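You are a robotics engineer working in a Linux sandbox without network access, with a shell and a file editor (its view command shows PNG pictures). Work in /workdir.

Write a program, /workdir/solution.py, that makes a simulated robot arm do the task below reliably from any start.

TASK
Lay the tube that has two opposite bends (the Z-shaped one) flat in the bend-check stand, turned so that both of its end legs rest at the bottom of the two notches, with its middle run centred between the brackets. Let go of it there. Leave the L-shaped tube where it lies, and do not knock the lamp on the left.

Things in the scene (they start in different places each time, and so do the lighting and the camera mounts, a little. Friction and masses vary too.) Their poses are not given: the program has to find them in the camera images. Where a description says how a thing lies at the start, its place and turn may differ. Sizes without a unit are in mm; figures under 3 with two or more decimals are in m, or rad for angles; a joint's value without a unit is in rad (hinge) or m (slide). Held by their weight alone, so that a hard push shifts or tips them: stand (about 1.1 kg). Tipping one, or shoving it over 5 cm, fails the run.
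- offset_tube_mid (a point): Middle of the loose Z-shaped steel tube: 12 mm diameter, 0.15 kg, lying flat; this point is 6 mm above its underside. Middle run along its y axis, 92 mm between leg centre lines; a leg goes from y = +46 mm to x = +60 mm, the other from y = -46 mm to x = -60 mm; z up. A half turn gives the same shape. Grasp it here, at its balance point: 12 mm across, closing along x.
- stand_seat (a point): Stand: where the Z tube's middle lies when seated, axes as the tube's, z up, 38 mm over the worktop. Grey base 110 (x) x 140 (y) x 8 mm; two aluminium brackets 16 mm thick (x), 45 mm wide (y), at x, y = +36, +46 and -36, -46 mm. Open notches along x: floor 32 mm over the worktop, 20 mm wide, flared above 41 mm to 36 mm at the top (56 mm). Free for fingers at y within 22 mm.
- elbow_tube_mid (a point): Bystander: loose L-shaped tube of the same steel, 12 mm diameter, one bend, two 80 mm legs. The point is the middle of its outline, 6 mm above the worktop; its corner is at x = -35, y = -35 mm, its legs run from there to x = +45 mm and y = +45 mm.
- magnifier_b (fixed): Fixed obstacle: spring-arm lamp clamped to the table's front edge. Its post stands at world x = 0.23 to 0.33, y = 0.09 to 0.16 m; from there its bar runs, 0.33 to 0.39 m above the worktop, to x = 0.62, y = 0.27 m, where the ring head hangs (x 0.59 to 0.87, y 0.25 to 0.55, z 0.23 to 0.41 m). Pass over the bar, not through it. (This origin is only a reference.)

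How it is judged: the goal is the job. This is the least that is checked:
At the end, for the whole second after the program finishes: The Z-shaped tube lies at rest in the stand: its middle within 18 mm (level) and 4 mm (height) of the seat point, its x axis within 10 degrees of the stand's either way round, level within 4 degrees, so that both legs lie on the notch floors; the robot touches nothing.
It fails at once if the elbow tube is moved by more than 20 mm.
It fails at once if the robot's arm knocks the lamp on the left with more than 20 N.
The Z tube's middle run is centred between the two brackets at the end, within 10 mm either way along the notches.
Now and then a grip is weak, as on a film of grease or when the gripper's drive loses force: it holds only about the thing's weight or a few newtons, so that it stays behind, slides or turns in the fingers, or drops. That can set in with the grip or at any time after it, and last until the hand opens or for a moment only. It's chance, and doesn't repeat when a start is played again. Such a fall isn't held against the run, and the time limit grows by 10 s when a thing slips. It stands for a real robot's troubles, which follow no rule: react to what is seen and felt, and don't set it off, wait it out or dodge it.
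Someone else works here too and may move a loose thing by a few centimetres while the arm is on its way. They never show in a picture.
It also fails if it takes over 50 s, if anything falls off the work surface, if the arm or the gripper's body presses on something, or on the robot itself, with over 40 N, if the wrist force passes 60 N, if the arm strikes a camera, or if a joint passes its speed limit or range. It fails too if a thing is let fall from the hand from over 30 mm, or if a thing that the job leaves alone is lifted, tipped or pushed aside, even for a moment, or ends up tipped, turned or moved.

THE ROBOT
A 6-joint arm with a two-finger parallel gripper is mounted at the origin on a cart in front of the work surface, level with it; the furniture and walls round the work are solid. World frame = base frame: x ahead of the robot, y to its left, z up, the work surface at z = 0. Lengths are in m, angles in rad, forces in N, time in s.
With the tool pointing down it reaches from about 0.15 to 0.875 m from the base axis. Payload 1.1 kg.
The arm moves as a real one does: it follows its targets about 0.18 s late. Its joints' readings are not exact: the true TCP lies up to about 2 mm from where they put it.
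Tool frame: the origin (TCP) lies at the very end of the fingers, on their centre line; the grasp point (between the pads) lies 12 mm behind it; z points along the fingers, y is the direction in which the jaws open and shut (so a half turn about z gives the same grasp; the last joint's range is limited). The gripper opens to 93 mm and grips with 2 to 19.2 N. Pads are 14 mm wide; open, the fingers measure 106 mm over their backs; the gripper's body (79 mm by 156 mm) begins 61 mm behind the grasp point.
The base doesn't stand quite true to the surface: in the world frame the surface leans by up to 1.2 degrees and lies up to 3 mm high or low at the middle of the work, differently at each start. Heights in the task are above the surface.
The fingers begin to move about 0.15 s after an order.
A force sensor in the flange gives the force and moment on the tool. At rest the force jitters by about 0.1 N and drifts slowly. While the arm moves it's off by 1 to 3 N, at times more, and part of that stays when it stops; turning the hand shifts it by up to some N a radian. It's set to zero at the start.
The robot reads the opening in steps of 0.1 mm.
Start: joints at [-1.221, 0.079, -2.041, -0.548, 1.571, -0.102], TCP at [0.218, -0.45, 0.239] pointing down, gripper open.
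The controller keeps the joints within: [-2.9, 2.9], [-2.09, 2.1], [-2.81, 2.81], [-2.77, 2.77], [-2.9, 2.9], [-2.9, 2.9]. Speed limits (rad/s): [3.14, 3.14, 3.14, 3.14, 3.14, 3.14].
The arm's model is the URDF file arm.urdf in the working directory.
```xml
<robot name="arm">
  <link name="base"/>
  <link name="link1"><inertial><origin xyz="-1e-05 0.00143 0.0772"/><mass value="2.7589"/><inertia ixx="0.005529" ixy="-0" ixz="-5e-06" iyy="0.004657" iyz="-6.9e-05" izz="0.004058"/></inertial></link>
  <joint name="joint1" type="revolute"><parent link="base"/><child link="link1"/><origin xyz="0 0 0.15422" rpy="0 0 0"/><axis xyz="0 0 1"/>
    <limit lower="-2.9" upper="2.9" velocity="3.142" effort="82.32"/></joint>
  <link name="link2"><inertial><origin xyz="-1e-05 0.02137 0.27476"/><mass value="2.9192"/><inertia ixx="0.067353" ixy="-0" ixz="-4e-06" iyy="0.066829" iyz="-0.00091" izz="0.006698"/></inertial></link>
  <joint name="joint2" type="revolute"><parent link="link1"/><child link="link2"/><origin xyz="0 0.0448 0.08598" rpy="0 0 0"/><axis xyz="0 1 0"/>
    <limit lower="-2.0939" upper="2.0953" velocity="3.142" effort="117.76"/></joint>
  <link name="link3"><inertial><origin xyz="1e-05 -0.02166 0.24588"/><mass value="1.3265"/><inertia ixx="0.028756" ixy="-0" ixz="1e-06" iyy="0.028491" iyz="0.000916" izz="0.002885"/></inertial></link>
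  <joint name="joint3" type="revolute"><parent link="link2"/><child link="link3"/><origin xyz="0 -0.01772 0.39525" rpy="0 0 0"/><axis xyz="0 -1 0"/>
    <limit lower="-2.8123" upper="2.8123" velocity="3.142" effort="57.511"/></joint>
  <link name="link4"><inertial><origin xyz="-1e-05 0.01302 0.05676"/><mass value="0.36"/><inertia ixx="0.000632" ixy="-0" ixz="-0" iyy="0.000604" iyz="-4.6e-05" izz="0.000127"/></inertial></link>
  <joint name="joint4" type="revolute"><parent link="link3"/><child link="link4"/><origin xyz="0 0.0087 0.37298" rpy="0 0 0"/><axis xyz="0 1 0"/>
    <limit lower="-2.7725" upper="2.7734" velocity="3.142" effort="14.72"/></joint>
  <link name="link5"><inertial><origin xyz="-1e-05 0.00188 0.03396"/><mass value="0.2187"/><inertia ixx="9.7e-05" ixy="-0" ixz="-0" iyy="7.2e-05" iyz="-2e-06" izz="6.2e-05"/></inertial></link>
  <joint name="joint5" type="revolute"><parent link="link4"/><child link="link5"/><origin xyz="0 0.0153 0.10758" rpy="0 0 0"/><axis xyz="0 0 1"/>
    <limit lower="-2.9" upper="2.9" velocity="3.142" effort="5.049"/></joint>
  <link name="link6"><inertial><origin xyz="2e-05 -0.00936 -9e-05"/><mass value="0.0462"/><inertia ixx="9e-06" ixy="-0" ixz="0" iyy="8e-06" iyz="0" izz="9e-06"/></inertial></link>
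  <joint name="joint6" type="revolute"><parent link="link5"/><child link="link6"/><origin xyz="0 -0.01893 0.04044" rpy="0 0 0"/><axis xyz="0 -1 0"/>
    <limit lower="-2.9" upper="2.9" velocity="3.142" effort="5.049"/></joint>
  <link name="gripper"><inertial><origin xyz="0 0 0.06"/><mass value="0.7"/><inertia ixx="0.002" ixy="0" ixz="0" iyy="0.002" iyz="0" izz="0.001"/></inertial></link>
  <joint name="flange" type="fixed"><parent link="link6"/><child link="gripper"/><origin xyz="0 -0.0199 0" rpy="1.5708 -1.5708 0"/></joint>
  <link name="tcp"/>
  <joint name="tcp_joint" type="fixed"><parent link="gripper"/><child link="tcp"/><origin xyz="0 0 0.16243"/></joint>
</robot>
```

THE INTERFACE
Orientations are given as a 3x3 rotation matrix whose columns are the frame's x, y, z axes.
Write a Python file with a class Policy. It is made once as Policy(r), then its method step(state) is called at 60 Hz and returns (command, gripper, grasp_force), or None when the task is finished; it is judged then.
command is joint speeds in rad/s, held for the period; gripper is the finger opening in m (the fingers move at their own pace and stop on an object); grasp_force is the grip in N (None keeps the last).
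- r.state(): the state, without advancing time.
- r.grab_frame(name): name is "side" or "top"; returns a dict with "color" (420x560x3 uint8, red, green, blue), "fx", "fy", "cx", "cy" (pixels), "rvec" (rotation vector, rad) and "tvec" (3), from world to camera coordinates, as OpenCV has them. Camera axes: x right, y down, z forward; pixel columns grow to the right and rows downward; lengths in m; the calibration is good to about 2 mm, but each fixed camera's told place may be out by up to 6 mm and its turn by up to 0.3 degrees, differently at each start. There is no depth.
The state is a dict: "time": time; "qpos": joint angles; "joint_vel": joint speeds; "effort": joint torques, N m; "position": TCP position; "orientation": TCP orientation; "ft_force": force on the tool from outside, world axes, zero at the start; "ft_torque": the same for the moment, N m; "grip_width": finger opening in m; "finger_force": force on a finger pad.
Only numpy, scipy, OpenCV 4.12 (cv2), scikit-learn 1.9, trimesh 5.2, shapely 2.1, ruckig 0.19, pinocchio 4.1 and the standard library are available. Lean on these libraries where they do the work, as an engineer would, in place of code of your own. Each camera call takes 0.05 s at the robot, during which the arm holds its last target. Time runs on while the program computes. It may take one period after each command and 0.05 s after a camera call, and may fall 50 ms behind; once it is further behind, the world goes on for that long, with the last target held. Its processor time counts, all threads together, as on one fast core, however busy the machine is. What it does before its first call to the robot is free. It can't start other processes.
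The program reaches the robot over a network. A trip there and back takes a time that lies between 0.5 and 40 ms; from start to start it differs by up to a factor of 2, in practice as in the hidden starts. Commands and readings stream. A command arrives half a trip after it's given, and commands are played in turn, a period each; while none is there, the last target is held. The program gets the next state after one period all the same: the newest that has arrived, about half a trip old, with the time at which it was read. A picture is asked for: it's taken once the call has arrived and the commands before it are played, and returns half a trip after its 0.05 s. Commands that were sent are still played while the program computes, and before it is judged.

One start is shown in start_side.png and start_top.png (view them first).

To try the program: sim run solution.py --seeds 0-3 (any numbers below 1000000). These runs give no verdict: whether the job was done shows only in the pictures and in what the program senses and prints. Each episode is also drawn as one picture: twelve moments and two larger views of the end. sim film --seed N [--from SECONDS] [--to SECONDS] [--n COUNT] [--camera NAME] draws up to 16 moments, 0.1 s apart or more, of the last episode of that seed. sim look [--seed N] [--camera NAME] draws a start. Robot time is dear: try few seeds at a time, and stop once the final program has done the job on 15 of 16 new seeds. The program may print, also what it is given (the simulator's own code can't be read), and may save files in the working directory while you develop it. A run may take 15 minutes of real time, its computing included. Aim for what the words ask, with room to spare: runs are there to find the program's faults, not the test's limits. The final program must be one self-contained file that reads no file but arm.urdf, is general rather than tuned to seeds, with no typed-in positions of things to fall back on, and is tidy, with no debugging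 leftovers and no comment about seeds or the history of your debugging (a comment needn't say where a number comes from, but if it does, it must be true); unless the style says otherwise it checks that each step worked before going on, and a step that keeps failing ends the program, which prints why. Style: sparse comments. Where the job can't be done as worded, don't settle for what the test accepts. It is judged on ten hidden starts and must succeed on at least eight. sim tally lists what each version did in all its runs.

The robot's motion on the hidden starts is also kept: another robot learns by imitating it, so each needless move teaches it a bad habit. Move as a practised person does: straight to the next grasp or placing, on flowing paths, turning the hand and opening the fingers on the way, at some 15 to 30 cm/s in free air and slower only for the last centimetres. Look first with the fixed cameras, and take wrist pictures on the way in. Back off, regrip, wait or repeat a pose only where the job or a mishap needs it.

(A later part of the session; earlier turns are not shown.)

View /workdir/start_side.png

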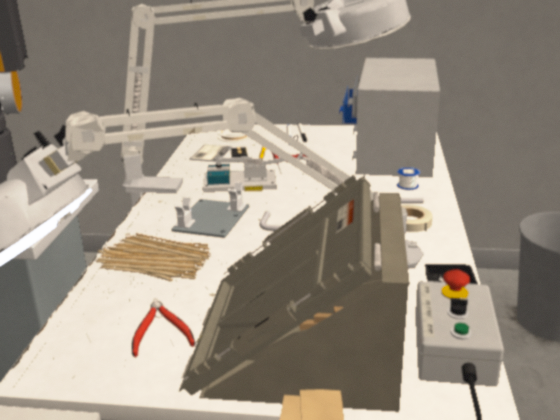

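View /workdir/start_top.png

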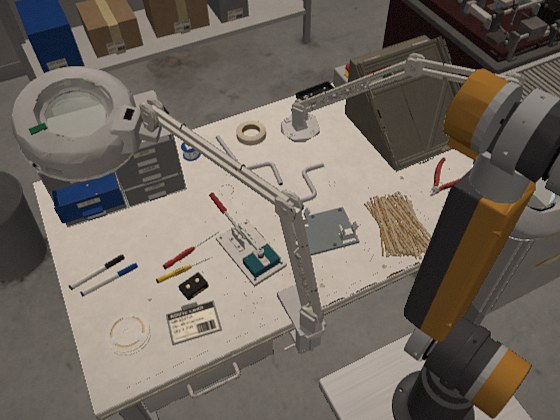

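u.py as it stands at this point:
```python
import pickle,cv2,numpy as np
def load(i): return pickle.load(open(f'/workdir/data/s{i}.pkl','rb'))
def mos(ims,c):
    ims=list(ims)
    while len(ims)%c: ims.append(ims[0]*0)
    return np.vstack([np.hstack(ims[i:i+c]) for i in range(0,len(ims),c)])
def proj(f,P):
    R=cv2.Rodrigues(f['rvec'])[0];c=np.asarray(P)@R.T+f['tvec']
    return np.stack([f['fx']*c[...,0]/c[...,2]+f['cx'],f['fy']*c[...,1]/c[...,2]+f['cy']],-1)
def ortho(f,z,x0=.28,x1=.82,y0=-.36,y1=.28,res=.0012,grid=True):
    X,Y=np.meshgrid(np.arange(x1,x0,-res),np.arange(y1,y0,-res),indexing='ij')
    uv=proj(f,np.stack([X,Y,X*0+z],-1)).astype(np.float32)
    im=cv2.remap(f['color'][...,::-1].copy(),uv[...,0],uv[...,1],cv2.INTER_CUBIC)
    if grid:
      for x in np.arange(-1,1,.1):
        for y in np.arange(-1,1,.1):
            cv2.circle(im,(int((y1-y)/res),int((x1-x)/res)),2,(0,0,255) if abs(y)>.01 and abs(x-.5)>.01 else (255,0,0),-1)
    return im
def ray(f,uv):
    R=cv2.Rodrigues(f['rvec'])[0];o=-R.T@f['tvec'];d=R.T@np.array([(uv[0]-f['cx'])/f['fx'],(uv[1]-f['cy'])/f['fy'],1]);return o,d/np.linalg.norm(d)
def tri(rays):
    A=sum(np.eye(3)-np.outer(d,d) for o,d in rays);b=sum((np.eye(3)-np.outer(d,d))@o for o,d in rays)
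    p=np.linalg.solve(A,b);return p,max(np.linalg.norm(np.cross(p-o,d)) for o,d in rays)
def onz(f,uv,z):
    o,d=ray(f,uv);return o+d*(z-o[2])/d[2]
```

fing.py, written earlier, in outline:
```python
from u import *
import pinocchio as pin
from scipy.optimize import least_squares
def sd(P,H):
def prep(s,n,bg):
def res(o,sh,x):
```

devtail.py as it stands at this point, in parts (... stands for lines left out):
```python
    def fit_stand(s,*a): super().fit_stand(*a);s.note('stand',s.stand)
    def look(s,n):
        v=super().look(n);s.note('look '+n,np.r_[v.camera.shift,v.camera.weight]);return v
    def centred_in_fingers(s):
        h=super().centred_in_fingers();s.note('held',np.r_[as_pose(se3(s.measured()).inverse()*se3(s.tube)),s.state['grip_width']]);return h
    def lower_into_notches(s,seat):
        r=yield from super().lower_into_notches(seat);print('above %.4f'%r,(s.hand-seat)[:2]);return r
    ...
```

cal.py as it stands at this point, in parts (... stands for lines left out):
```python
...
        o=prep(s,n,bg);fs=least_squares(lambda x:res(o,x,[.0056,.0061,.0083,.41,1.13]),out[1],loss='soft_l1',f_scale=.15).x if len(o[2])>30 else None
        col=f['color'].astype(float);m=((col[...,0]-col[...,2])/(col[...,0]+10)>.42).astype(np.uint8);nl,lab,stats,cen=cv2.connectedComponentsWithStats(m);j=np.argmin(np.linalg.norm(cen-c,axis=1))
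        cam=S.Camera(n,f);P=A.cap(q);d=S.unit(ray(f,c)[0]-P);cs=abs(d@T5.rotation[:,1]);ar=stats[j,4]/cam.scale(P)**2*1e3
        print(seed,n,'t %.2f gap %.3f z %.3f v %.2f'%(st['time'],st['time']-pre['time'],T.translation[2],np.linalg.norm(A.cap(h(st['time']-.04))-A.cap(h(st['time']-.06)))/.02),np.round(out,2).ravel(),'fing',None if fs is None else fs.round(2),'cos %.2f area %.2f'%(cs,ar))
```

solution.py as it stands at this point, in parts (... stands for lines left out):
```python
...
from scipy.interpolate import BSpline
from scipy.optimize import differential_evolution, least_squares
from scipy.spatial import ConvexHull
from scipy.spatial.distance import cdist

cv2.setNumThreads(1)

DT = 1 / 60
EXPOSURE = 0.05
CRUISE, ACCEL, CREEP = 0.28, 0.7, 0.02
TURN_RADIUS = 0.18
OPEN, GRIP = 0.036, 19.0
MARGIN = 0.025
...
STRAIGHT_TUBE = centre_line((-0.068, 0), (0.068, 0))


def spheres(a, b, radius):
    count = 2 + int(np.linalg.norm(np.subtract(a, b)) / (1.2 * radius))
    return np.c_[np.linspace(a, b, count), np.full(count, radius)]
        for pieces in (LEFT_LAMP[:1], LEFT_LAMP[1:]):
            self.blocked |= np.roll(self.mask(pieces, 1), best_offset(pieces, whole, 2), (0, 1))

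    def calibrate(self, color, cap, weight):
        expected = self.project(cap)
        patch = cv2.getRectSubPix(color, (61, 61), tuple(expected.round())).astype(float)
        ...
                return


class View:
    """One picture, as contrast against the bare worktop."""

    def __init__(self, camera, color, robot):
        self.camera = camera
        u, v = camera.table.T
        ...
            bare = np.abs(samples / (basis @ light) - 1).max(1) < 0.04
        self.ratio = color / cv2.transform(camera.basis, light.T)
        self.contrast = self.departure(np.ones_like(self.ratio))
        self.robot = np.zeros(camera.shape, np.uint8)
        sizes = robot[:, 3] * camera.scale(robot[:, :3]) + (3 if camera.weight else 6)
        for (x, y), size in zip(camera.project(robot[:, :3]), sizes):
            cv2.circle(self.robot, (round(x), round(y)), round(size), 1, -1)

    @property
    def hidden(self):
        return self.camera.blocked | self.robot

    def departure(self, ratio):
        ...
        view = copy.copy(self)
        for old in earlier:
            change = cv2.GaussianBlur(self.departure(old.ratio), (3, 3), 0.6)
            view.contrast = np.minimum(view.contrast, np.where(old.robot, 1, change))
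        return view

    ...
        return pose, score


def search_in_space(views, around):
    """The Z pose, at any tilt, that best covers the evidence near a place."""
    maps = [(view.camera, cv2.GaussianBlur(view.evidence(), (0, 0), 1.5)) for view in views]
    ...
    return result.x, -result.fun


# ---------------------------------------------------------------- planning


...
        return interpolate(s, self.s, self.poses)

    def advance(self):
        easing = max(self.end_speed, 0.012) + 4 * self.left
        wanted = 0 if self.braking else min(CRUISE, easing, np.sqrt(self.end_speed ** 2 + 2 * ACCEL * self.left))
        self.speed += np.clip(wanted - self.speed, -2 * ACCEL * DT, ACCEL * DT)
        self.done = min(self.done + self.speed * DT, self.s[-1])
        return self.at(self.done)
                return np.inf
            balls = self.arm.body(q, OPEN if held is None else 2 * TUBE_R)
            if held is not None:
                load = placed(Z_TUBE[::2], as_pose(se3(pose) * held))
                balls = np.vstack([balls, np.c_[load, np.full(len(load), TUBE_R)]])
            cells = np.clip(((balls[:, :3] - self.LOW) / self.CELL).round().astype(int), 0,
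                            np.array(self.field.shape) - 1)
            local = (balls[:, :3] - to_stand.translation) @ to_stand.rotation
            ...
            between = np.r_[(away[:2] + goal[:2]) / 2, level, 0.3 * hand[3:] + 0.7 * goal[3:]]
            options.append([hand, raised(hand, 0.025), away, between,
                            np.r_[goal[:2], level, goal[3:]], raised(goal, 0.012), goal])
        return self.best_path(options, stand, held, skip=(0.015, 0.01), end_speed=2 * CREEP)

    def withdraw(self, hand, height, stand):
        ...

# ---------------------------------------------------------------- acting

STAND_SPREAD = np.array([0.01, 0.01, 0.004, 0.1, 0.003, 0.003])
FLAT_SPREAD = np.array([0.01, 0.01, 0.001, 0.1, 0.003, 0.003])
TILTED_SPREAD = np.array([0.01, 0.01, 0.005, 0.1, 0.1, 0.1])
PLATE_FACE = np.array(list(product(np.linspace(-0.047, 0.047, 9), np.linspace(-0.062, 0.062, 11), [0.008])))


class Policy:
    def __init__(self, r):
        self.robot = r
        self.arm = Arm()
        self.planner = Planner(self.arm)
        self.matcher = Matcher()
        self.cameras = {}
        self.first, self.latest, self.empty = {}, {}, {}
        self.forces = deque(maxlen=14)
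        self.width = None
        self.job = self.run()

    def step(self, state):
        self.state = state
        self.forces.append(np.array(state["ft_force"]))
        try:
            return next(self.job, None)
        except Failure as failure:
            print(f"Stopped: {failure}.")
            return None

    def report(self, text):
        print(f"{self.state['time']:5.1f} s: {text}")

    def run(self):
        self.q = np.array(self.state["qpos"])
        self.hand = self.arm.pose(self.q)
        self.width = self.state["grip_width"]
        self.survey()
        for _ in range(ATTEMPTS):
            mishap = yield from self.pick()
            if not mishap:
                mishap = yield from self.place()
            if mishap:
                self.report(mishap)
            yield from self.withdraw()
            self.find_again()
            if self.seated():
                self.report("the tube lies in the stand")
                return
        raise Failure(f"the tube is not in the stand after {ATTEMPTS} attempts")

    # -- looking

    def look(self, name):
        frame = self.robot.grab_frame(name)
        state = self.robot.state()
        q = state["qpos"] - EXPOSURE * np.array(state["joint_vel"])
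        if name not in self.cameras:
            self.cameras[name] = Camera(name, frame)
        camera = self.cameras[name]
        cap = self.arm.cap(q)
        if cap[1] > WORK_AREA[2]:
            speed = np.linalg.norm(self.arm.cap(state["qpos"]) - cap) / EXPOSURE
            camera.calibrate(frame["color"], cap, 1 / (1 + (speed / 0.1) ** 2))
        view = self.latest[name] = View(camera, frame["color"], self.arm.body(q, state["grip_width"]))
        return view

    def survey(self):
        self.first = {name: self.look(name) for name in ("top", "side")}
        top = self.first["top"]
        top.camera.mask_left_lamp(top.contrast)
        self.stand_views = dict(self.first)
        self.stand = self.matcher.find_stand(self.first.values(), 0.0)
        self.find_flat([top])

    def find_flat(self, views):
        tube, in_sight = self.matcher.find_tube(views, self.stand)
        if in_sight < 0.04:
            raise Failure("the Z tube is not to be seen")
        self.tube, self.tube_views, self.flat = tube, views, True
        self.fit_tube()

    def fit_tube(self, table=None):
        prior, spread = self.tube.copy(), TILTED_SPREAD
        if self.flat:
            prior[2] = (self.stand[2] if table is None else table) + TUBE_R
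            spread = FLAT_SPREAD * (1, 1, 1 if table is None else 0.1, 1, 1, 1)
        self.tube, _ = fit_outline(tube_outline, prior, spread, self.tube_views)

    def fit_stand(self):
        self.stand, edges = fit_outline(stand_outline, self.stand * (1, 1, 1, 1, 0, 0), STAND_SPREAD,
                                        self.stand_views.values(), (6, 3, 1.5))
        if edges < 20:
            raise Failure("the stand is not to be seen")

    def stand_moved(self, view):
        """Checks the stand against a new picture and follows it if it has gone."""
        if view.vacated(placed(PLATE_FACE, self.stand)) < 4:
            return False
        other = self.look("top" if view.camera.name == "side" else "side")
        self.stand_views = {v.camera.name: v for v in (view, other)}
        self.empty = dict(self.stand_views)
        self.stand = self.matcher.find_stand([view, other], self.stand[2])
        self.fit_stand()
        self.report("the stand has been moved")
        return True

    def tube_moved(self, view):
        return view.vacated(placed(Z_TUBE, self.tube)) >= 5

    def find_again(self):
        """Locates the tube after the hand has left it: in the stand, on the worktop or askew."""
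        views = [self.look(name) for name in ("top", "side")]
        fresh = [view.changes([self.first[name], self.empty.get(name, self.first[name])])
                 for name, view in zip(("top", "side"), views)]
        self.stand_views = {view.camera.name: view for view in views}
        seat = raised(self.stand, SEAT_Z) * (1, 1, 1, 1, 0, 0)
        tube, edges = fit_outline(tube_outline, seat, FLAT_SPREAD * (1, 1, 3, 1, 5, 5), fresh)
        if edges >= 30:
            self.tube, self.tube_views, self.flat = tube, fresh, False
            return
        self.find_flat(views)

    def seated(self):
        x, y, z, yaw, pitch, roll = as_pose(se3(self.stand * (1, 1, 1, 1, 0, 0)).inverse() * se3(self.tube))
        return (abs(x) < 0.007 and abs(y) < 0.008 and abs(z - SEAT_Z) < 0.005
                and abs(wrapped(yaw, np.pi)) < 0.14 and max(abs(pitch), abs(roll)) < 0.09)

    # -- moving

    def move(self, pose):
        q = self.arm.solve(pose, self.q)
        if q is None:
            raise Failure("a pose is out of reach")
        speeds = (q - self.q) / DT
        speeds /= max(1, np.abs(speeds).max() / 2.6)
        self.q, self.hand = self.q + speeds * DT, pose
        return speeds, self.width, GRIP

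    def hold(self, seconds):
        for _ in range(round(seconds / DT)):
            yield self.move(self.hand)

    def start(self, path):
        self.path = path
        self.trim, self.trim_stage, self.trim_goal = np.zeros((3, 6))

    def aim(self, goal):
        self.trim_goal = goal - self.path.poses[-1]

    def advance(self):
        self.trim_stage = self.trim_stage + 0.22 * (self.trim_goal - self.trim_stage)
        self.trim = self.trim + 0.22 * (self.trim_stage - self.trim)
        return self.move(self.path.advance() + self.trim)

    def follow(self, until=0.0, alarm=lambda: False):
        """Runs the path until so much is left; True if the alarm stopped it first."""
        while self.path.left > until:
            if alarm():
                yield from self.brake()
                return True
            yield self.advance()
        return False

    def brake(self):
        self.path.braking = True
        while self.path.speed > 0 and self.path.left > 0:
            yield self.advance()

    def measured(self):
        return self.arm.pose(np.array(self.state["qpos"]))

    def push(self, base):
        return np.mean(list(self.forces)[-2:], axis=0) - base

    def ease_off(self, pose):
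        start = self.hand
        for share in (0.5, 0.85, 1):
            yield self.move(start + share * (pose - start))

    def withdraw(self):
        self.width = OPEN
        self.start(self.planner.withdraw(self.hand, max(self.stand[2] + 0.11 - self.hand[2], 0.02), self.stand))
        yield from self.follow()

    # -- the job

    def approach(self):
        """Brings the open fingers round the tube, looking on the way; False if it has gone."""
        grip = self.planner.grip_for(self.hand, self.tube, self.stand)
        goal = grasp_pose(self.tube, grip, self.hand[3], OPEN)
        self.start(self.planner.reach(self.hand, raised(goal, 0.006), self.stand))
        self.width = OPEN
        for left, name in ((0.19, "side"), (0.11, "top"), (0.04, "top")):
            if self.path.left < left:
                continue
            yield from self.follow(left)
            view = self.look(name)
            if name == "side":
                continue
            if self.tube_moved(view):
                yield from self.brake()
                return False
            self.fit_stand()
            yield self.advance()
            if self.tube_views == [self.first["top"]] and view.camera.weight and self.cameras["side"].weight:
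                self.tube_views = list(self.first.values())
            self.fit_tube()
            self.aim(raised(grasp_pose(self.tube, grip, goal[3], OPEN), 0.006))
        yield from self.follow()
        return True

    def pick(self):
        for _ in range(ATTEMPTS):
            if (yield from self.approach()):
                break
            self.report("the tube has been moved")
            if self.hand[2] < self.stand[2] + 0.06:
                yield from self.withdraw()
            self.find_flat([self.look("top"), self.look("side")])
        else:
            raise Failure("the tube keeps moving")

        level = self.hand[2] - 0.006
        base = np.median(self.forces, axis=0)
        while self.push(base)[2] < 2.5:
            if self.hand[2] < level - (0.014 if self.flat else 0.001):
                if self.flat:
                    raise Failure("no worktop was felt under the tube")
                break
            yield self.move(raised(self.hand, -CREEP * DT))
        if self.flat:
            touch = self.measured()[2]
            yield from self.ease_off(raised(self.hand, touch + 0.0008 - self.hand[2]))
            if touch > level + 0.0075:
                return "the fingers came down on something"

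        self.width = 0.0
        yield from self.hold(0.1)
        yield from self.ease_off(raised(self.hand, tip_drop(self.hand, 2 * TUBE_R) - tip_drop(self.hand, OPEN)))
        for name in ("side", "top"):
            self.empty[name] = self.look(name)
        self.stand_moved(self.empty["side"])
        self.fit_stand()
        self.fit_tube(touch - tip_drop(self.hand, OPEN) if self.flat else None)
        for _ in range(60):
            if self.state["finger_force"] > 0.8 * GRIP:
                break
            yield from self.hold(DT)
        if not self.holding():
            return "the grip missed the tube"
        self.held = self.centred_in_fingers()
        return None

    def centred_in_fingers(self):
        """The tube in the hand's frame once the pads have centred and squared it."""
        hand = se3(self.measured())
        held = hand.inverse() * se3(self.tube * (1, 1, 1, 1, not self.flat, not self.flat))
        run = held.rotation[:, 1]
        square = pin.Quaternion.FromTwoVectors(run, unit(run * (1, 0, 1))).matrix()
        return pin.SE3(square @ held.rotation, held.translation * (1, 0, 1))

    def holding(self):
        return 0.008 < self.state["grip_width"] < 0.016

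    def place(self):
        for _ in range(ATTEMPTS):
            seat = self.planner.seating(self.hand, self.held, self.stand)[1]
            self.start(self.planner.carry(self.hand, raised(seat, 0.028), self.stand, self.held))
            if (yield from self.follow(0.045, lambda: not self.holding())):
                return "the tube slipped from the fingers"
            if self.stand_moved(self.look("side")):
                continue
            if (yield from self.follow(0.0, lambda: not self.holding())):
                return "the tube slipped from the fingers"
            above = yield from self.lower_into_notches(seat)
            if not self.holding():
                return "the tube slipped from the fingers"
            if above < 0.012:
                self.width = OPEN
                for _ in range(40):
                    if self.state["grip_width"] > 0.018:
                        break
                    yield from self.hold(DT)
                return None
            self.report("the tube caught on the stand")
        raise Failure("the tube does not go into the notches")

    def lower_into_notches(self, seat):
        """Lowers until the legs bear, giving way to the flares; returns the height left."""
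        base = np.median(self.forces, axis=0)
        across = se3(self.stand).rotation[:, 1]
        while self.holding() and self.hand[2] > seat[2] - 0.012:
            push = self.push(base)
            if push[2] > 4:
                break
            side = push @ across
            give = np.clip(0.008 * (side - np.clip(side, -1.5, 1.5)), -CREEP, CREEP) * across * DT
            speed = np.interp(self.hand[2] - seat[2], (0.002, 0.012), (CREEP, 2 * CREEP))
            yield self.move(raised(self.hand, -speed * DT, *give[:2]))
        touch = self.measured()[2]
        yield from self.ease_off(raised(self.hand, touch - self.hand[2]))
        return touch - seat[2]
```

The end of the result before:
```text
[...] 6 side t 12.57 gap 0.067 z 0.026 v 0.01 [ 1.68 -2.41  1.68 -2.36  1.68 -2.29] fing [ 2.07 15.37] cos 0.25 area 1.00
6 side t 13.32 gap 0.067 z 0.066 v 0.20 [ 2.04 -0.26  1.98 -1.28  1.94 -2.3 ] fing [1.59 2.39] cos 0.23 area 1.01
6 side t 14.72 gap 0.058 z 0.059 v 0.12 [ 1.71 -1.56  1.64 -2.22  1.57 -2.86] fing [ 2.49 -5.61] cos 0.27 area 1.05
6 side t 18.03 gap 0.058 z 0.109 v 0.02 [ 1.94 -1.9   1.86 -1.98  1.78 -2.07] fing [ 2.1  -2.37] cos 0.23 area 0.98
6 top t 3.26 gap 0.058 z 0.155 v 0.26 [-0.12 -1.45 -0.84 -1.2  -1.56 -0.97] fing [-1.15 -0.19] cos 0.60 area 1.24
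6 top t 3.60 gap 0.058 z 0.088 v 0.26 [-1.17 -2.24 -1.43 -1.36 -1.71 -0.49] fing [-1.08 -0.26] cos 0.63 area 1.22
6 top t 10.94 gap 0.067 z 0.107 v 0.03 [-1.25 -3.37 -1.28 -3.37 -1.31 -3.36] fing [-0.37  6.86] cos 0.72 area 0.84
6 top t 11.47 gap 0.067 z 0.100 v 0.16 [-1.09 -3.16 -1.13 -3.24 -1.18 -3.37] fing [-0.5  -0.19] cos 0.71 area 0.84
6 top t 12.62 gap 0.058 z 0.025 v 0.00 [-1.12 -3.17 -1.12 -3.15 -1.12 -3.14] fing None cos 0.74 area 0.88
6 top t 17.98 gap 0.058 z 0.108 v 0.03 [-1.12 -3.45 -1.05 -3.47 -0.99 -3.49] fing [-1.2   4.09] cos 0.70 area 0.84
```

```bash
cd /workdir; python - <<'E'
from u import *
import solution as S
A=S.Arm();ims=[]
for seed,idx in((6,(3,4,10,11)),(5,(3,4,8,9)),(4,(3,8,10,11))):
    L=pickle.load(open(f'data/r{seed}.pkl','rb'))
    for i in idx:
        n,f,st=L['frames'][i];c=S.Camera(n,f);q=st['qpos']-.05*st['joint_vel'];v=S.View(c,f['color'],A.body(q,.03));p=tuple(c.project(A.cap(q)).round())
        a=cv2.getRectSubPix(f['color'],(41,41),p);r=cv2.getRectSubPix(v.ratio.astype(np.float32),(41,41),p);sat=(r[...,0]-r[...,2])/(r[...,0]+.06)
        ims+=[cv2.resize(x,None,fx=6,fy=6,interpolation=0) for x in(a[...,::-1],cv2.applyColorMap(np.clip(sat*255,0,255).astype(np.uint8),cv2.COLORMAP_JET))]
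        print(seed,n,np.histogram(sat,np.arange(0,1.01,.1))[0])
cv2.imwrite('pics/a.png',mos(ims,8))
E
```

View /workdir/pics/a.png

```text
6 top [590 511  18  21  20  81 207  12   3   0]
6 top [690 234  32  25  77 188 200  15   1   0]
6 top [437  27  23  92  24 218  21   0   0   0]
6 side [955  41  38  18  33  34  31 111  82   2]
5 top [235 209  35   6  17  17 160  88   3   0]
5 top [299 245  78  12  19  23 139  82   3   0]
5 top [642 135  17  17   8  21 219  84   4   0]
5 side [597 693  34  46  18  39  31  78 103  39]
4 top [361  29  12  12  14  20 255  43   2   0]
4 top [543  85  22  16  18  16 187  52   0   0]
4 top [825  81  39  14  10  15 282  56   5   0]
4 side [1210   70   46   31   34   44  139   56   51    0]
```

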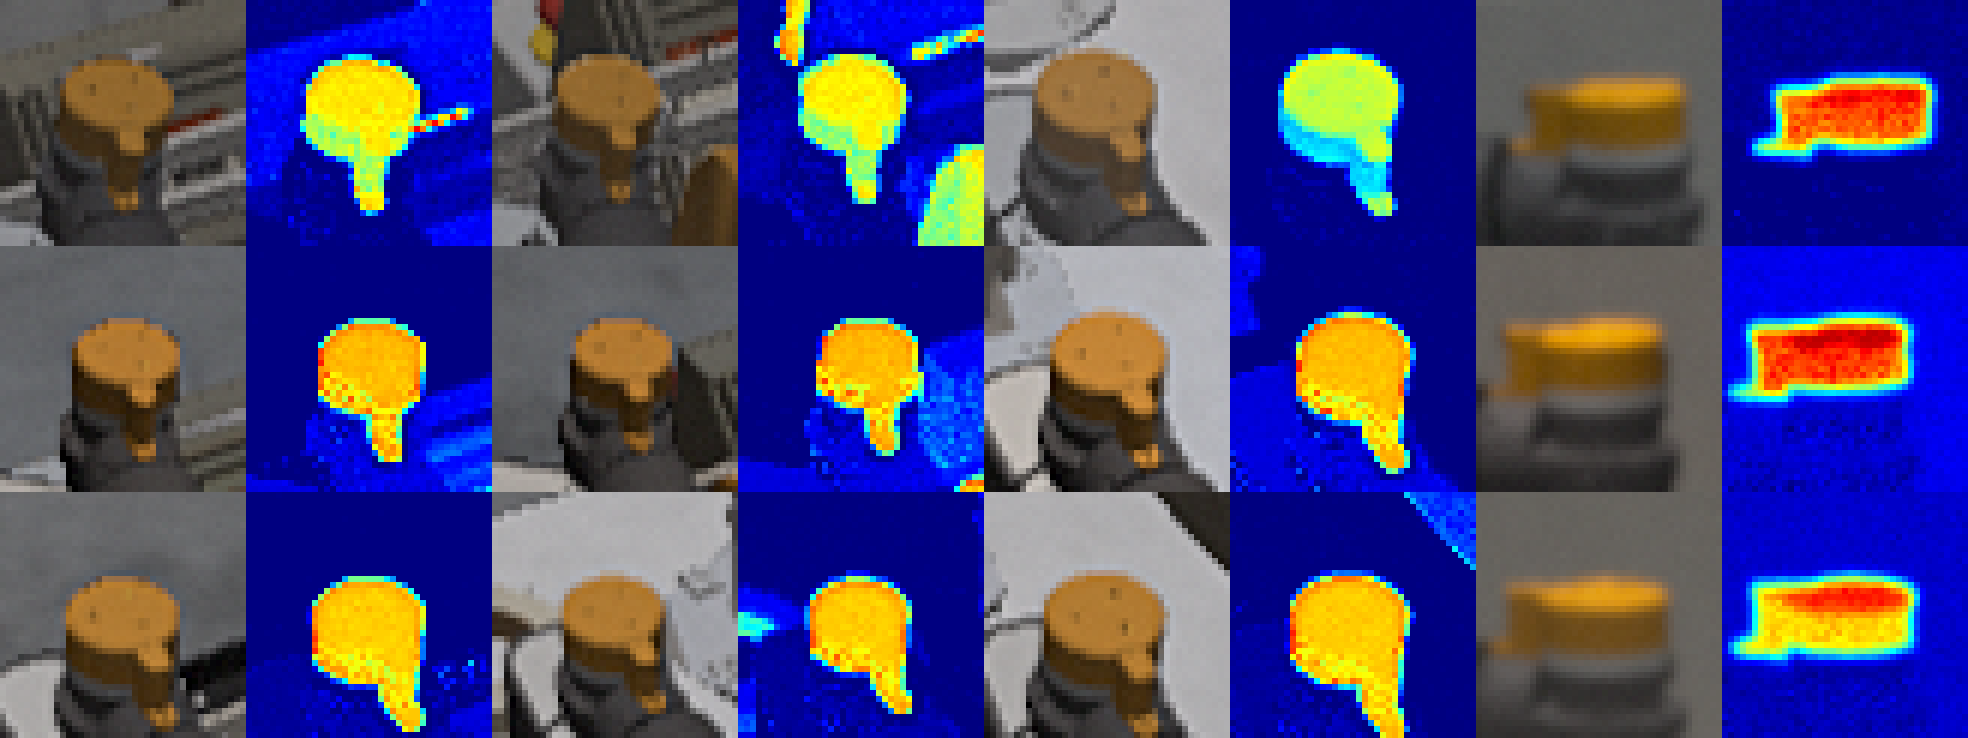

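```bash
cd /workdir; python - <<'E'
s=open('solution.py').read()
def rep(a,b):
    global s
    assert s.count(a)==1,a
    s=s.replace(a,b)
def between(a,b,new):
    global s
    i=s.index(a);j=s.index(b,i) if b else len(s);s=s[:i]+new+s[j:]
rep("CRUISE, ACCEL, CREEP = 0.28, 0.7, 0.02","CRUISE, ACCEL, CREEP = 0.28, 0.7, 0.014")
between("    def calibrate","class View",'''    def calibrate(self, ratio, cap, weight):
        expected = self.project(cap)
        red, green, blue = cv2.split(cv2.getRectSubPix(ratio, (61, 61), tuple(expected.round())))
        warmth = red - blue
        orange = warmth / (red + 0.06) * (np.abs(green - blue - 0.52 * warmth) < 0.25 * warmth)
        if (orange > 0.45).sum() < 50:
            return
        blobs = (orange > 0.47 * np.median(orange[orange > 0.45])).astype(np.uint8)
        _, _, stats, centres = cv2.connectedComponentsWithStats(cv2.morphologyEx(blobs, cv2.MORPH_OPEN, disc(3)))
        area = WRIST_CAP_AREA[self.name] * self.scale(cap) ** 2
        for blob, centre in zip(stats[1:], centres[1:]):
            error = centre - 30 + expected.round() - expected
            if abs(blob[cv2.CC_STAT_AREA] / area - 1) < 0.13 and np.linalg.norm(error) < 11:
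                self.weight += weight
                self.shift = self.shift + error * weight / self.weight
                return


''')
rep("def __init__(self, camera, color, robot):","def __init__(self, camera, color):")
between("        self.robot = np.zeros","    @property\n    def hidden",'''        self.covered = np.zeros(camera.shape, np.uint8)

    def cover(self, balls, margin):
        """Marks what lies behind the spheres as unseen."""
        sizes = balls[:, 3] * self.camera.scale(balls[:, :3]) + margin
        for (x, y), size in zip(self.camera.project(balls[:, :3]), sizes):
            cv2.circle(self.covered, (round(x), round(y)), round(size), 1, -1)

''')
rep("self.camera.blocked | self.robot","self.camera.blocked | self.covered")
rep("np.where(old.robot, 1, change)","np.where(old.covered, np.float32(1), change)")
rep('''def spheres(a, b, radius):''','''def tube_balls(pose):
    return np.c_[placed(Z_TUBE, pose), np.full(len(Z_TUBE), TUBE_R)]


def spheres(a, b, radius):''')
rep('''                load = placed(Z_TUBE[::2], as_pose(se3(pose) * held))
                balls = np.vstack([balls, np.c_[load, np.full(len(load), TUBE_R)]])
''','''                balls = np.vstack([balls, tube_balls(as_pose(se3(pose) * held))])
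''')
between("def search_in_space","# ---------------------------------------------------------------- planning",'''class Support:
    """How well the pictures bear out Z poses at any tilt, 1 per camera at best."""

    def __init__(self, views):
        self.maps = [(view.camera, cv2.GaussianBlur(view.evidence(), (0, 0), 1.5)) for view in views]

    @staticmethod
    def points(poses):
        axes = Rotation.from_euler("ZYX", poses[:, 3:]).as_matrix()
        return poses[:, None, :3] + Z_TUBE[::2] @ axes.transpose(0, 2, 1)

    def __call__(self, points):
        return sum(camera.sample(votes, camera.project(points)).mean(-1) for camera, votes in self.maps)

    def search(self, around, table):
        def cost(poses):
            points = self.points(poses.T)
            return 50 * np.maximum(table + 0.003 - points[..., 2].min(1), 0) - self(points)

        span = np.array([0.07, 0.07, 0.032, 0.9, 0.6, 0.6])
        middle = np.r_[around[:2], table + 0.036, around[3], 0, 0]
        results = [differential_evolution(cost, np.c_[middle - span, middle + span], popsize=25, maxiter=90,
                                          strategy="randtobest1bin", recombination=0.9, vectorized=True,
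                                          updating="deferred", polish=False, rng=seed) for seed in range(3)]
        return min(results, key=lambda result: result.fun).x


''')
rep("from scipy.spatial.distance import cdist\n","from scipy.spatial.distance import cdist\nfrom scipy.spatial.transform import Rotation\n")
rep('''        easing = max(self.end_speed, 0.012) + 4 * self.left
        wanted = 0 if self.braking else min(CRUISE, easing, np.sqrt(self.end_speed ** 2 + 2 * ACCEL * self.left))
''','''        wanted = min(CRUISE, np.sqrt(self.end_speed ** 2 + 1.5 * ACCEL * self.left))
        if self.end_speed:
            wanted = min(wanted, self.end_speed + 4.5 * self.left)
        if self.braking:
            wanted = 0
''')
rep("end_speed=2 * CREEP","end_speed=LOWERING")
rep("TURN_RADIUS = 0.18","LOWERING = 0.045\nTURN_RADIUS = 0.18")
between("STAND_SPREAD =",None,'''STAND_SPREAD = np.array([0.01, 0.01, 0.004, 0.1, 0.003, 0.003])
FLAT_SPREAD = np.array([0.01, 0.01, 0.001, 0.1, 0.003, 0.003])
SEATED_SPREAD = np.array([0.01, 0.002, 0.004, 0.05, 0.03, 0.03])
TILTED_SPREAD = np.array([0.01, 0.01, 0.005, 0.1, 0.1, 0.1])
PLATE_FACE = np.array(list(product(np.linspace(-0.047, 0.047, 9), np.linspace(-0.062, 0.062, 11), [0.008])))
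HOVER = 0.004
LOOKOUT = 0.17


def level(pose):
    return pose * (1, 1, 1, 1, 0, 0)


class Mishap(Exception):
    pass


class Policy:
    def __init__(self, r):
        self.robot = r
        self.arm = Arm()
        self.planner = Planner(self.arm)
        self.matcher = Matcher()
        self.cameras = {}
        self.forces = deque(maxlen=14)
        self.job = self.run()

    def step(self, state):
        self.state = state
        self.forces.append(np.array(state["ft_force"]))
        try:
            return next(self.job, None)
        except Failure as failure:
            print(f"Stopped: {failure}.")
            return None

    def report(self, text):
        print(f"{self.state['time']:.1f} s: {text}")

    def run(self):
        self.q = np.array(self.state["qpos"])
        self.hand = self.arm.pose(self.q)
        self.width = self.state["grip_width"]
        self.survey()
        for _ in range(ATTEMPTS):
            try:
                yield from self.approach()
                yield from self.grasp()
                yield from self.place()
                yield from self.withdraw(0.1)
                if self.seen_in_stand(self.look_both()):
                    self.report("the tube lies in the stand")
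                    return
                self.report("the tube is not seen seated")
            except Mishap as mishap:
                self.report(mishap)
            if (yield from self.find_again()):
                self.report("the tube lies in the stand")
                return
        raise Failure(f"the tube is not in the stand after {ATTEMPTS} attempts")

    # -- looking

    def look(self, name):
        frame = self.robot.grab_frame(name)
        state = self.robot.state()
        q = state["qpos"] - EXPOSURE * np.array(state["joint_vel"])
        if name not in self.cameras:
            self.cameras[name] = Camera(name, frame)
        camera = self.cameras[name]
        view = View(camera, frame["color"])
        cap = self.arm.cap(q)
        if cap[1] > WORK_AREA[2]:
            speed = np.linalg.norm(self.arm.cap(state["qpos"]) - cap) / EXPOSURE
            camera.calibrate(view.ratio, cap, 1 / (1 + (speed / 0.2) ** 2))
        view.cover(self.arm.body(q, state["grip_width"]), 3 if camera.weight else 6)
        return view

    def look_both(self):
        return [self.look("top"), self.look("side")]

    def survey(self):
        views = self.look_both()
        top = views[0]
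        top.camera.mask_left_lamp(top.contrast)
        self.backgrounds = []
        self.stand_views = views
        self.stand = self.matcher.find_stand(views, 0.0)
        self.tube, in_sight = self.matcher.find_tube([top], self.stand)
        if in_sight < 0.04:
            raise Failure("the Z tube is not to be seen")
        self.tube_views, self.flat = views, True
        self.fit_tube()

    def remember(self, views, tube):
        """Keeps pictures as the scene without the Z tube, to tell later where it has gone."""
        for view in views:
            background = copy.copy(view)
            background.covered = view.covered.copy()
            background.cover(tube_balls(tube), 4)
            self.backgrounds.append(background)

    def changes(self, views):
        return [view.changes([old for old in self.backgrounds if old.camera is view.camera]) for view in views]

    def fit_tube(self, table=None):
        views = [view for view in self.tube_views if view.camera.name == "top" or view.camera.weight]
        prior, spread = self.tube.copy(), TILTED_SPREAD
        if self.flat:
            prior[2] = (self.stand[2] if table is None else table) + TUBE_R
            spread = FLAT_SPREAD * (1, 1, 1 if table is None else 0.1, 1, 1, 1)
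        self.tube, _ = fit_outline(tube_outline, prior, spread, views, (5, 2.5, 1.5))

    def find_stand(self):
        self.stand = self.matcher.find_stand(self.stand_views, self.stand[2])

    def fit_stand(self):
        stand, edges = fit_outline(stand_outline, self.stand, STAND_SPREAD, self.stand_views, (5, 3, 1.5))
        if edges < 20:
            raise Failure("the stand is not to be seen")
        self.stand = level(stand)

    def stand_moved(self, views):
        return sum(view.vacated(placed(PLATE_FACE, self.stand)) for view in views) >= 4

    def follow_stand(self, views):
        self.stand_views = views
        self.find_stand()
        self.fit_stand()

    def seen_in_stand(self, views):
        self.stand_views = views
        self.fit_stand()
        seat = raised(self.stand, SEAT_Z)
        self.tube, edges = fit_outline(tube_outline, seat, SEATED_SPREAD, self.changes(views))
        return edges >= 30 and self.seated()

    def seated(self):
        x, y, z, yaw, pitch, roll = as_pose(se3(self.stand).inverse() * se3(self.tube))
        return (abs(x) < 0.007 and abs(y) < 0.007 and abs(z - SEAT_Z) < 0.005
                and abs(wrapped(yaw, np.pi)) < 0.14 and max(abs(pitch), abs(roll)) < 0.08)

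    def find_again(self):
        """Finds the tube after a mishap, flat or askew; True if it lies seated."""
        self.width = OPEN
        around = self.tube
        for high in (False, True):
            if high:
                yield from self.withdraw(LOOKOUT)
                yield from self.hold(0.15)
            views = self.look_both()
            fresh = self.changes(views)
            support = Support(fresh)
            tube, in_sight = self.matcher.find_tube(fresh, self.stand)
            fit = support(placed(Z_TUBE, tube)[None])[0]
            clear = in_sight > 0.12 and not sum(view.vacated(placed(Z_TUBE, tube)) for view in fresh[:1]) > 3
            if clear or high:
                break
        self.flat = True
        if not clear:
            if self.seen_in_stand(views):
                return True
            tilted = support.search(around, self.stand[2])
            tilted_fit = support(placed(Z_TUBE, tilted)[None])[0]
            if max(fit, tilted_fit) < 0.15:
                raise Failure("the Z tube is not to be seen")
            if tilted_fit > fit + 0.15:
                tube, self.flat = tilted, False
        self.tube, self.tube_views = tube, fresh
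        self.fit_tube()
        return self.seated()

    # -- moving

    def move(self, pose):
        q = self.arm.solve(pose, self.q)
        if q is None:
            raise Failure("a pose is out of reach")
        speeds = (q - self.q) / DT
        speeds /= max(1, np.abs(speeds).max() / 2.6)
        self.q, self.hand = self.q + speeds * DT, pose
        return speeds, self.width, GRIP

    def hold(self, seconds):
        for _ in range(round(seconds / DT)):
            yield self.move(self.hand)

    def start(self, path):
        self.path = path
        self.trim, self.trim_stage, self.trim_goal = np.zeros((3, 6))

    def aim(self, goal):
        """Bends the rest of the path to a corrected goal."""
        self.trim_goal = goal - self.path.poses[-1]

    def advance(self):
        self.trim_stage = self.trim_stage + 0.25 * (self.trim_goal - self.trim_stage)
        self.trim = self.trim + 0.25 * (self.trim_stage - self.trim)
        return self.move(self.path.advance() + self.trim)

    def follow(self, left=0.0, loaded=False):
        while self.path.left > left:
            if loaded and not self.holding():
                yield from self.brake()
                raise self.slipped()
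            yield self.advance()

    def brake(self):
        self.path.braking = True
        while self.path.speed > 0 and self.path.left > 0:
            yield self.advance()

    def measured(self):
        return self.arm.pose(np.array(self.state["qpos"]))

    def push(self, base):
        return np.mean(list(self.forces)[-2:], axis=0) - base

    def settle_at(self, z):
        start = self.hand
        for share in (0.6, 0.9, 1):
            yield self.move(raised(start, share * (z - start[2])))

    def withdraw(self, height):
        rise = self.stand[2] + height - self.hand[2]
        if rise > 0.01:
            self.start(self.planner.withdraw(self.hand, rise, self.stand))
            yield from self.follow()

    # -- the job

    def approach(self):
        """Brings the open fingers round the tube, correcting from pictures on the way."""
        grip = self.planner.grip_for(self.hand, self.tube, self.stand)

        def goal(near_yaw):
            return raised(grasp_pose(self.tube, grip, near_yaw, OPEN), HOVER)

        first = not self.backgrounds
        if not first:
            yield from self.withdraw(self.tube[2] - self.stand[2] + 0.045)
        self.start(self.planner.reach(self.hand, goal(self.hand[3]), self.stand))
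        self.width = OPEN
        if first:
            yield from self.follow(0.125)
            self.look("side")
            yield from self.follow(0.065)
            top = self.look("top")
            self.find_stand()
            yield self.advance()
            self.fit_stand()
            yield self.advance()
            self.fit_tube()
            self.remember(self.tube_views, self.tube)
            yield from self.expect_tube(top)
            self.aim(goal(self.hand[3]))
        yield from self.follow(0.012)
        yield from self.expect_tube(self.look("top"))
        yield from self.follow()

    def expect_tube(self, view):
        if view.vacated(placed(Z_TUBE, self.tube)) >= 4:
            yield from self.brake()
            raise Mishap("the tube has been moved")

    def grasp(self):
        underside = self.hand[2] - HOVER
        base = np.median(self.forces, axis=0)
        touched = False
        while not touched and self.hand[2] > underside - (0.015 if self.flat else 0.005):
            yield self.move(raised(self.hand, -CREEP * DT))
            touched = self.push(base)[2] > 2.5
        if touched:
            touch = self.measured()[2]
            yield from self.settle_at(touch + 0.0007)
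            if touch > underside + 0.0075:
                yield from self.withdraw(self.hand[2] - self.stand[2] + 0.04)
                raise Mishap("the fingers came down on something")
        elif self.flat:
            raise Failure("no worktop was felt under the tube")

        self.width = 0.0
        yield from self.hold(0.05)
        yield from self.settle_at(self.hand[2] - tip_drop(self.hand, OPEN) + tip_drop(self.hand, 2 * TUBE_R))
        views = self.look_both()
        if self.stand_moved(views):
            self.report("the stand has been moved")
            self.follow_stand(views)
        else:
            self.fit_stand()
        self.fit_tube(touch - tip_drop(self.hand, OPEN) if self.flat else None)
        self.remember(views, self.tube)
        if not (yield from self.firm_grip()) and self.holding():
            self.report("the grip is weak")
            self.width = OPEN
            yield from self.hold(0.3)
            self.width = 0.0
            yield from self.hold(0.3)
            yield from self.firm_grip()
        if not self.holding():
            self.width = OPEN
            yield from self.hold(0.2)
            raise Mishap("the grip missed the tube")
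        self.held = self.centred_in_fingers(self.tube)

    def firm_grip(self):
        for _ in range(25):
            if self.state["finger_force"] > 0.7 * GRIP and self.state["grip_width"] < 0.016:
                return True
            yield from self.hold(DT)
        return False

    def centred_in_fingers(self, tube):
        """The tube in the hand's frame once the pads have centred and squared it."""
        held = se3(self.measured()).inverse() * se3(tube)
        run = held.rotation[:, 1]
        square = pin.Quaternion.FromTwoVectors(run, unit(run * (1, 0, 1))).matrix()
        return pin.SE3(square @ held.rotation, held.translation * (1, 0, 1))

    def holding(self):
        return 0.008 < self.state["grip_width"] < 0.016

    def slipped(self):
        self.tube = as_pose(se3(self.measured()) * self.held)
        return Mishap("the tube slipped from the fingers")

    def place(self):
        for _ in range(ATTEMPTS):
            seat = self.planner.seating(self.hand, self.held, self.stand)[1]
            self.start(self.planner.carry(self.hand, raised(seat, 0.026), self.stand, self.held))
            yield from self.follow(0.025, loaded=True)
            if self.stand_moved([self.look("side")]):
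                yield from self.brake()
                self.report("the stand has been moved")
            else:
                yield from self.follow(loaded=True)
                if (yield from self.lower_into_notches(seat)) < 0.012:
                    yield from self.release()
                    return
                self.report("the tube caught on the stand")
                self.start(Path([self.hand, raised(seat, 0.06)]))
                yield from self.follow(loaded=True)
            yield from self.look_at_load()
        raise Failure("the tube does not go into the notches")

    def look_at_load(self):
        """Measures the stand, and the tube in the fingers, afresh."""
        yield from self.hold(0.25)
        views = self.look_both()
        self.follow_stand(views)
        expected = as_pose(se3(self.measured()) * self.held)
        tube, edges = fit_outline(tube_outline, expected, TILTED_SPREAD * (0.4, 0.4, 0.4, 1, 1, 1),
                                  self.changes(views), (5, 4, 2.5, 1.5))
        if edges >= 25:
            self.held = self.centred_in_fingers(tube)
        self.remember(views, tube)

    def lower_into_notches(self, seat):
        """Lowers until the legs bear, giving way to the flares; returns the height left."""
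        base = np.median(self.forces, axis=0)
        across = se3(self.stand).rotation[:, 1]
        while self.hand[2] > seat[2] - 0.012:
            if not self.holding():
                raise self.slipped()
            push = self.push(base)
            if push[2] > 4:
                break
            side = push @ across
            give = np.clip(0.008 * (side - np.clip(side, -1.5, 1.5)), -0.02, 0.02) * across * DT
            speed = np.interp(self.hand[2] - seat[2], (0.001, 0.012), (CREEP, LOWERING))
            yield self.move(raised(self.hand, -speed * DT, *give[:2]))
        touch = self.measured()[2]
        yield from self.settle_at(touch + 0.0003)
        return touch - seat[2]

    def release(self):
        self.width = OPEN
        for _ in range(60):
            if self.state["grip_width"] > 0.0135:
                return
            yield from self.hold(DT)
        raise Failure("the fingers do not open")
''')
open('solution.py','w').write(s)
d=open('devtail.py').read()
d=d.replace("def centred_in_fingers(s):\n        h=super().centred_in_fingers();s.note('held',np.r_[as_pose(se3(s.measured()).inverse()*se3(s.tube))","def centred_in_fingers(s,t):\n        h=super().centred_in_fingers(t);s.note('held',np.r_[as_pose(se3(s.measured()).inverse()*se3(t))")
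d+='''_fo=fit_outline
def fit_outline(o,*a,**k):
    r=_fo(o,*a,**k)
    if VERB: print('      edges',o.__name__,r[1])
    return r
'''
open('devtail.py','w').write(d)
E
cat > cal.py <<'E'
import sys
from fing import *
import solution as S
A=S.Arm();rows={'top':[],'side':[]}
S.WRIST_CAP_AREA=dict(S.WRIST_CAP_AREA)
for seed in sys.argv[1:]:
    L=pickle.load(open(f'data/r{seed}.pkl','rb'));bg={n:f for n,f,_ in L['frames'][:2]}
    for n,f,st in L['frames'][2:]:
        q=st['qpos']-.05*st['joint_vel'];c=S.Camera(n,f);v=S.View(c,f['color']);P=A.cap(q);a0=S.WRIST_CAP_AREA[n];ok=[]
        for m in np.arange(.6,1.4,.02):
            S.WRIST_CAP_AREA[n]=a0*m;c.shift=np.zeros(2);c.weight=0;c.calibrate(v.ratio,P,1)
            if c.weight: ok.append(m);sh=c.shift
        S.WRIST_CAP_AREA[n]=a0
        T=A.tool(q);sp=np.linalg.norm(T.translation-st['position'])/.05
        if not ok: print(seed,n,'none z %.3f'%T.translation[2]);continue
        s={n:f,'st':dict(position=T.translation.copy(),orientation=T.rotation.copy(),grip_width=st['grip_width'])}
        o=prep(s,n,bg);fs=least_squares(lambda x:res(o,x,[.0056,.0061,.0083,.41,1.13]),sh,loss='soft_l1',f_scale=.15) if len(o[2])>150 else None
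        good=fs is not None and np.sqrt(np.mean(fs.fun**2))<.11 and st['grip_width']>.03
        print(seed,n,'z %.3f v %.2f'%(T.translation[2],sp),sh.round(2),'area %.2f'%np.mean(ok),(fs.x-sh).round(2) if good else '')
        if good and abs(np.mean(ok)-1)<.13: rows[n].append(fs.x-sh)
for n in rows: print(n,len(rows[n]),np.median(rows[n],0),np.std(rows[n],0))
E
python cal.py 4 5 6 | sort -s -k1,2
```

```text
4 side none z 0.183
4 side z 0.095 v 0.06 [-2.65 -0.95] area 1.07 [0.6  0.19]
4 side z 0.003 v 0.00 [-2.04  0.19] area 1.16 
4 side z 0.099 v 0.27 [-0.77  0.08] area 1.04 
4 side z 0.111 v 0.01 [-2.32  0.12] area 1.02 [ 0.36 -0.12]
4 top z 0.145 v 0.27 [0.68 4.47] area 0.98 
4 top z 0.103 v 0.12 [0.8  3.67] area 1.00 
4 top z 0.075 v 0.17 [0.71 3.89] area 0.98 
4 top z 0.003 v 0.01 [0.52 3.68] area 0.98 
4 top z 0.110 v 0.02 [0.43 4.76] area 0.98 
5 side none z 0.191
5 side z -0.004 v 0.00 [-1.66 -2.99] area 0.97 
5 side z 0.092 v 0.25 [-1.99 -2.05] area 0.96 
5 side z 0.104 v 0.01 [-2.93 -2.51] area 0.94 [0.57 0.07]
5 top z 0.149 v 0.27 [0.95 1.17] area 0.97 [-0.09  0.29]
5 top z 0.089 v 0.25 [1.55 0.49] area 1.00 [-0.4   0.61]
5 top none z -0.004
5 top z 0.103 v 0.02 [0.94 1.49] area 0.99 
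6 side none z 0.204
6 side none z 0.002
6 side z 0.095 v 0.23 [ 2.1  -2.12] area 0.93 
6 side z 0.067 v 0.15 [ 2.1  -2.15] area 0.96 
6 side z 0.061 v 0.14 [ 1.72 -2.08] area 1.00 
6 side z 0.108 v 0.01 [ 1.59 -1.61] area 0.95 [ 0.69 -0.77]
6 side z 0.026 v 0.01 [ 1.76 -2.55] area 0.98 
6 side z 0.066 v 0.21 [ 1.82 -0.87] area 1.00 
6 side z 0.058 v 0.15 [ 1.79 -2.68] area 1.05 
6 side z 0.109 v 0.01 [ 1.87 -1.87] area 1.00 [ 0.32 -0.45]
6 top z 0.155 v 0.27 [-1.23 -1.19] area 1.00 [0.16 1.1 ]
6 top z 0.087 v 0.24 [-1.35 -1.47] area 1.01 [0.37 1.04]
6 top none z 0.002
6 top z 0.107 v 0.02 [-1.29 -0.39] area 0.98 
6 top z 0.102 v 0.18 [-1.15  0.56] area 0.97 
6 top z 0.025 v 0.01 [-1.19 -0.48] area 0.99 
6 top z 0.108 v 0.02 [-1.21 -0.42] area 0.98 
side 5 [ 0.5663 -0.12  ] [0.1414 0.3513]
top 4 [0.0319 0.8235] [0.2871 0.3332]
```

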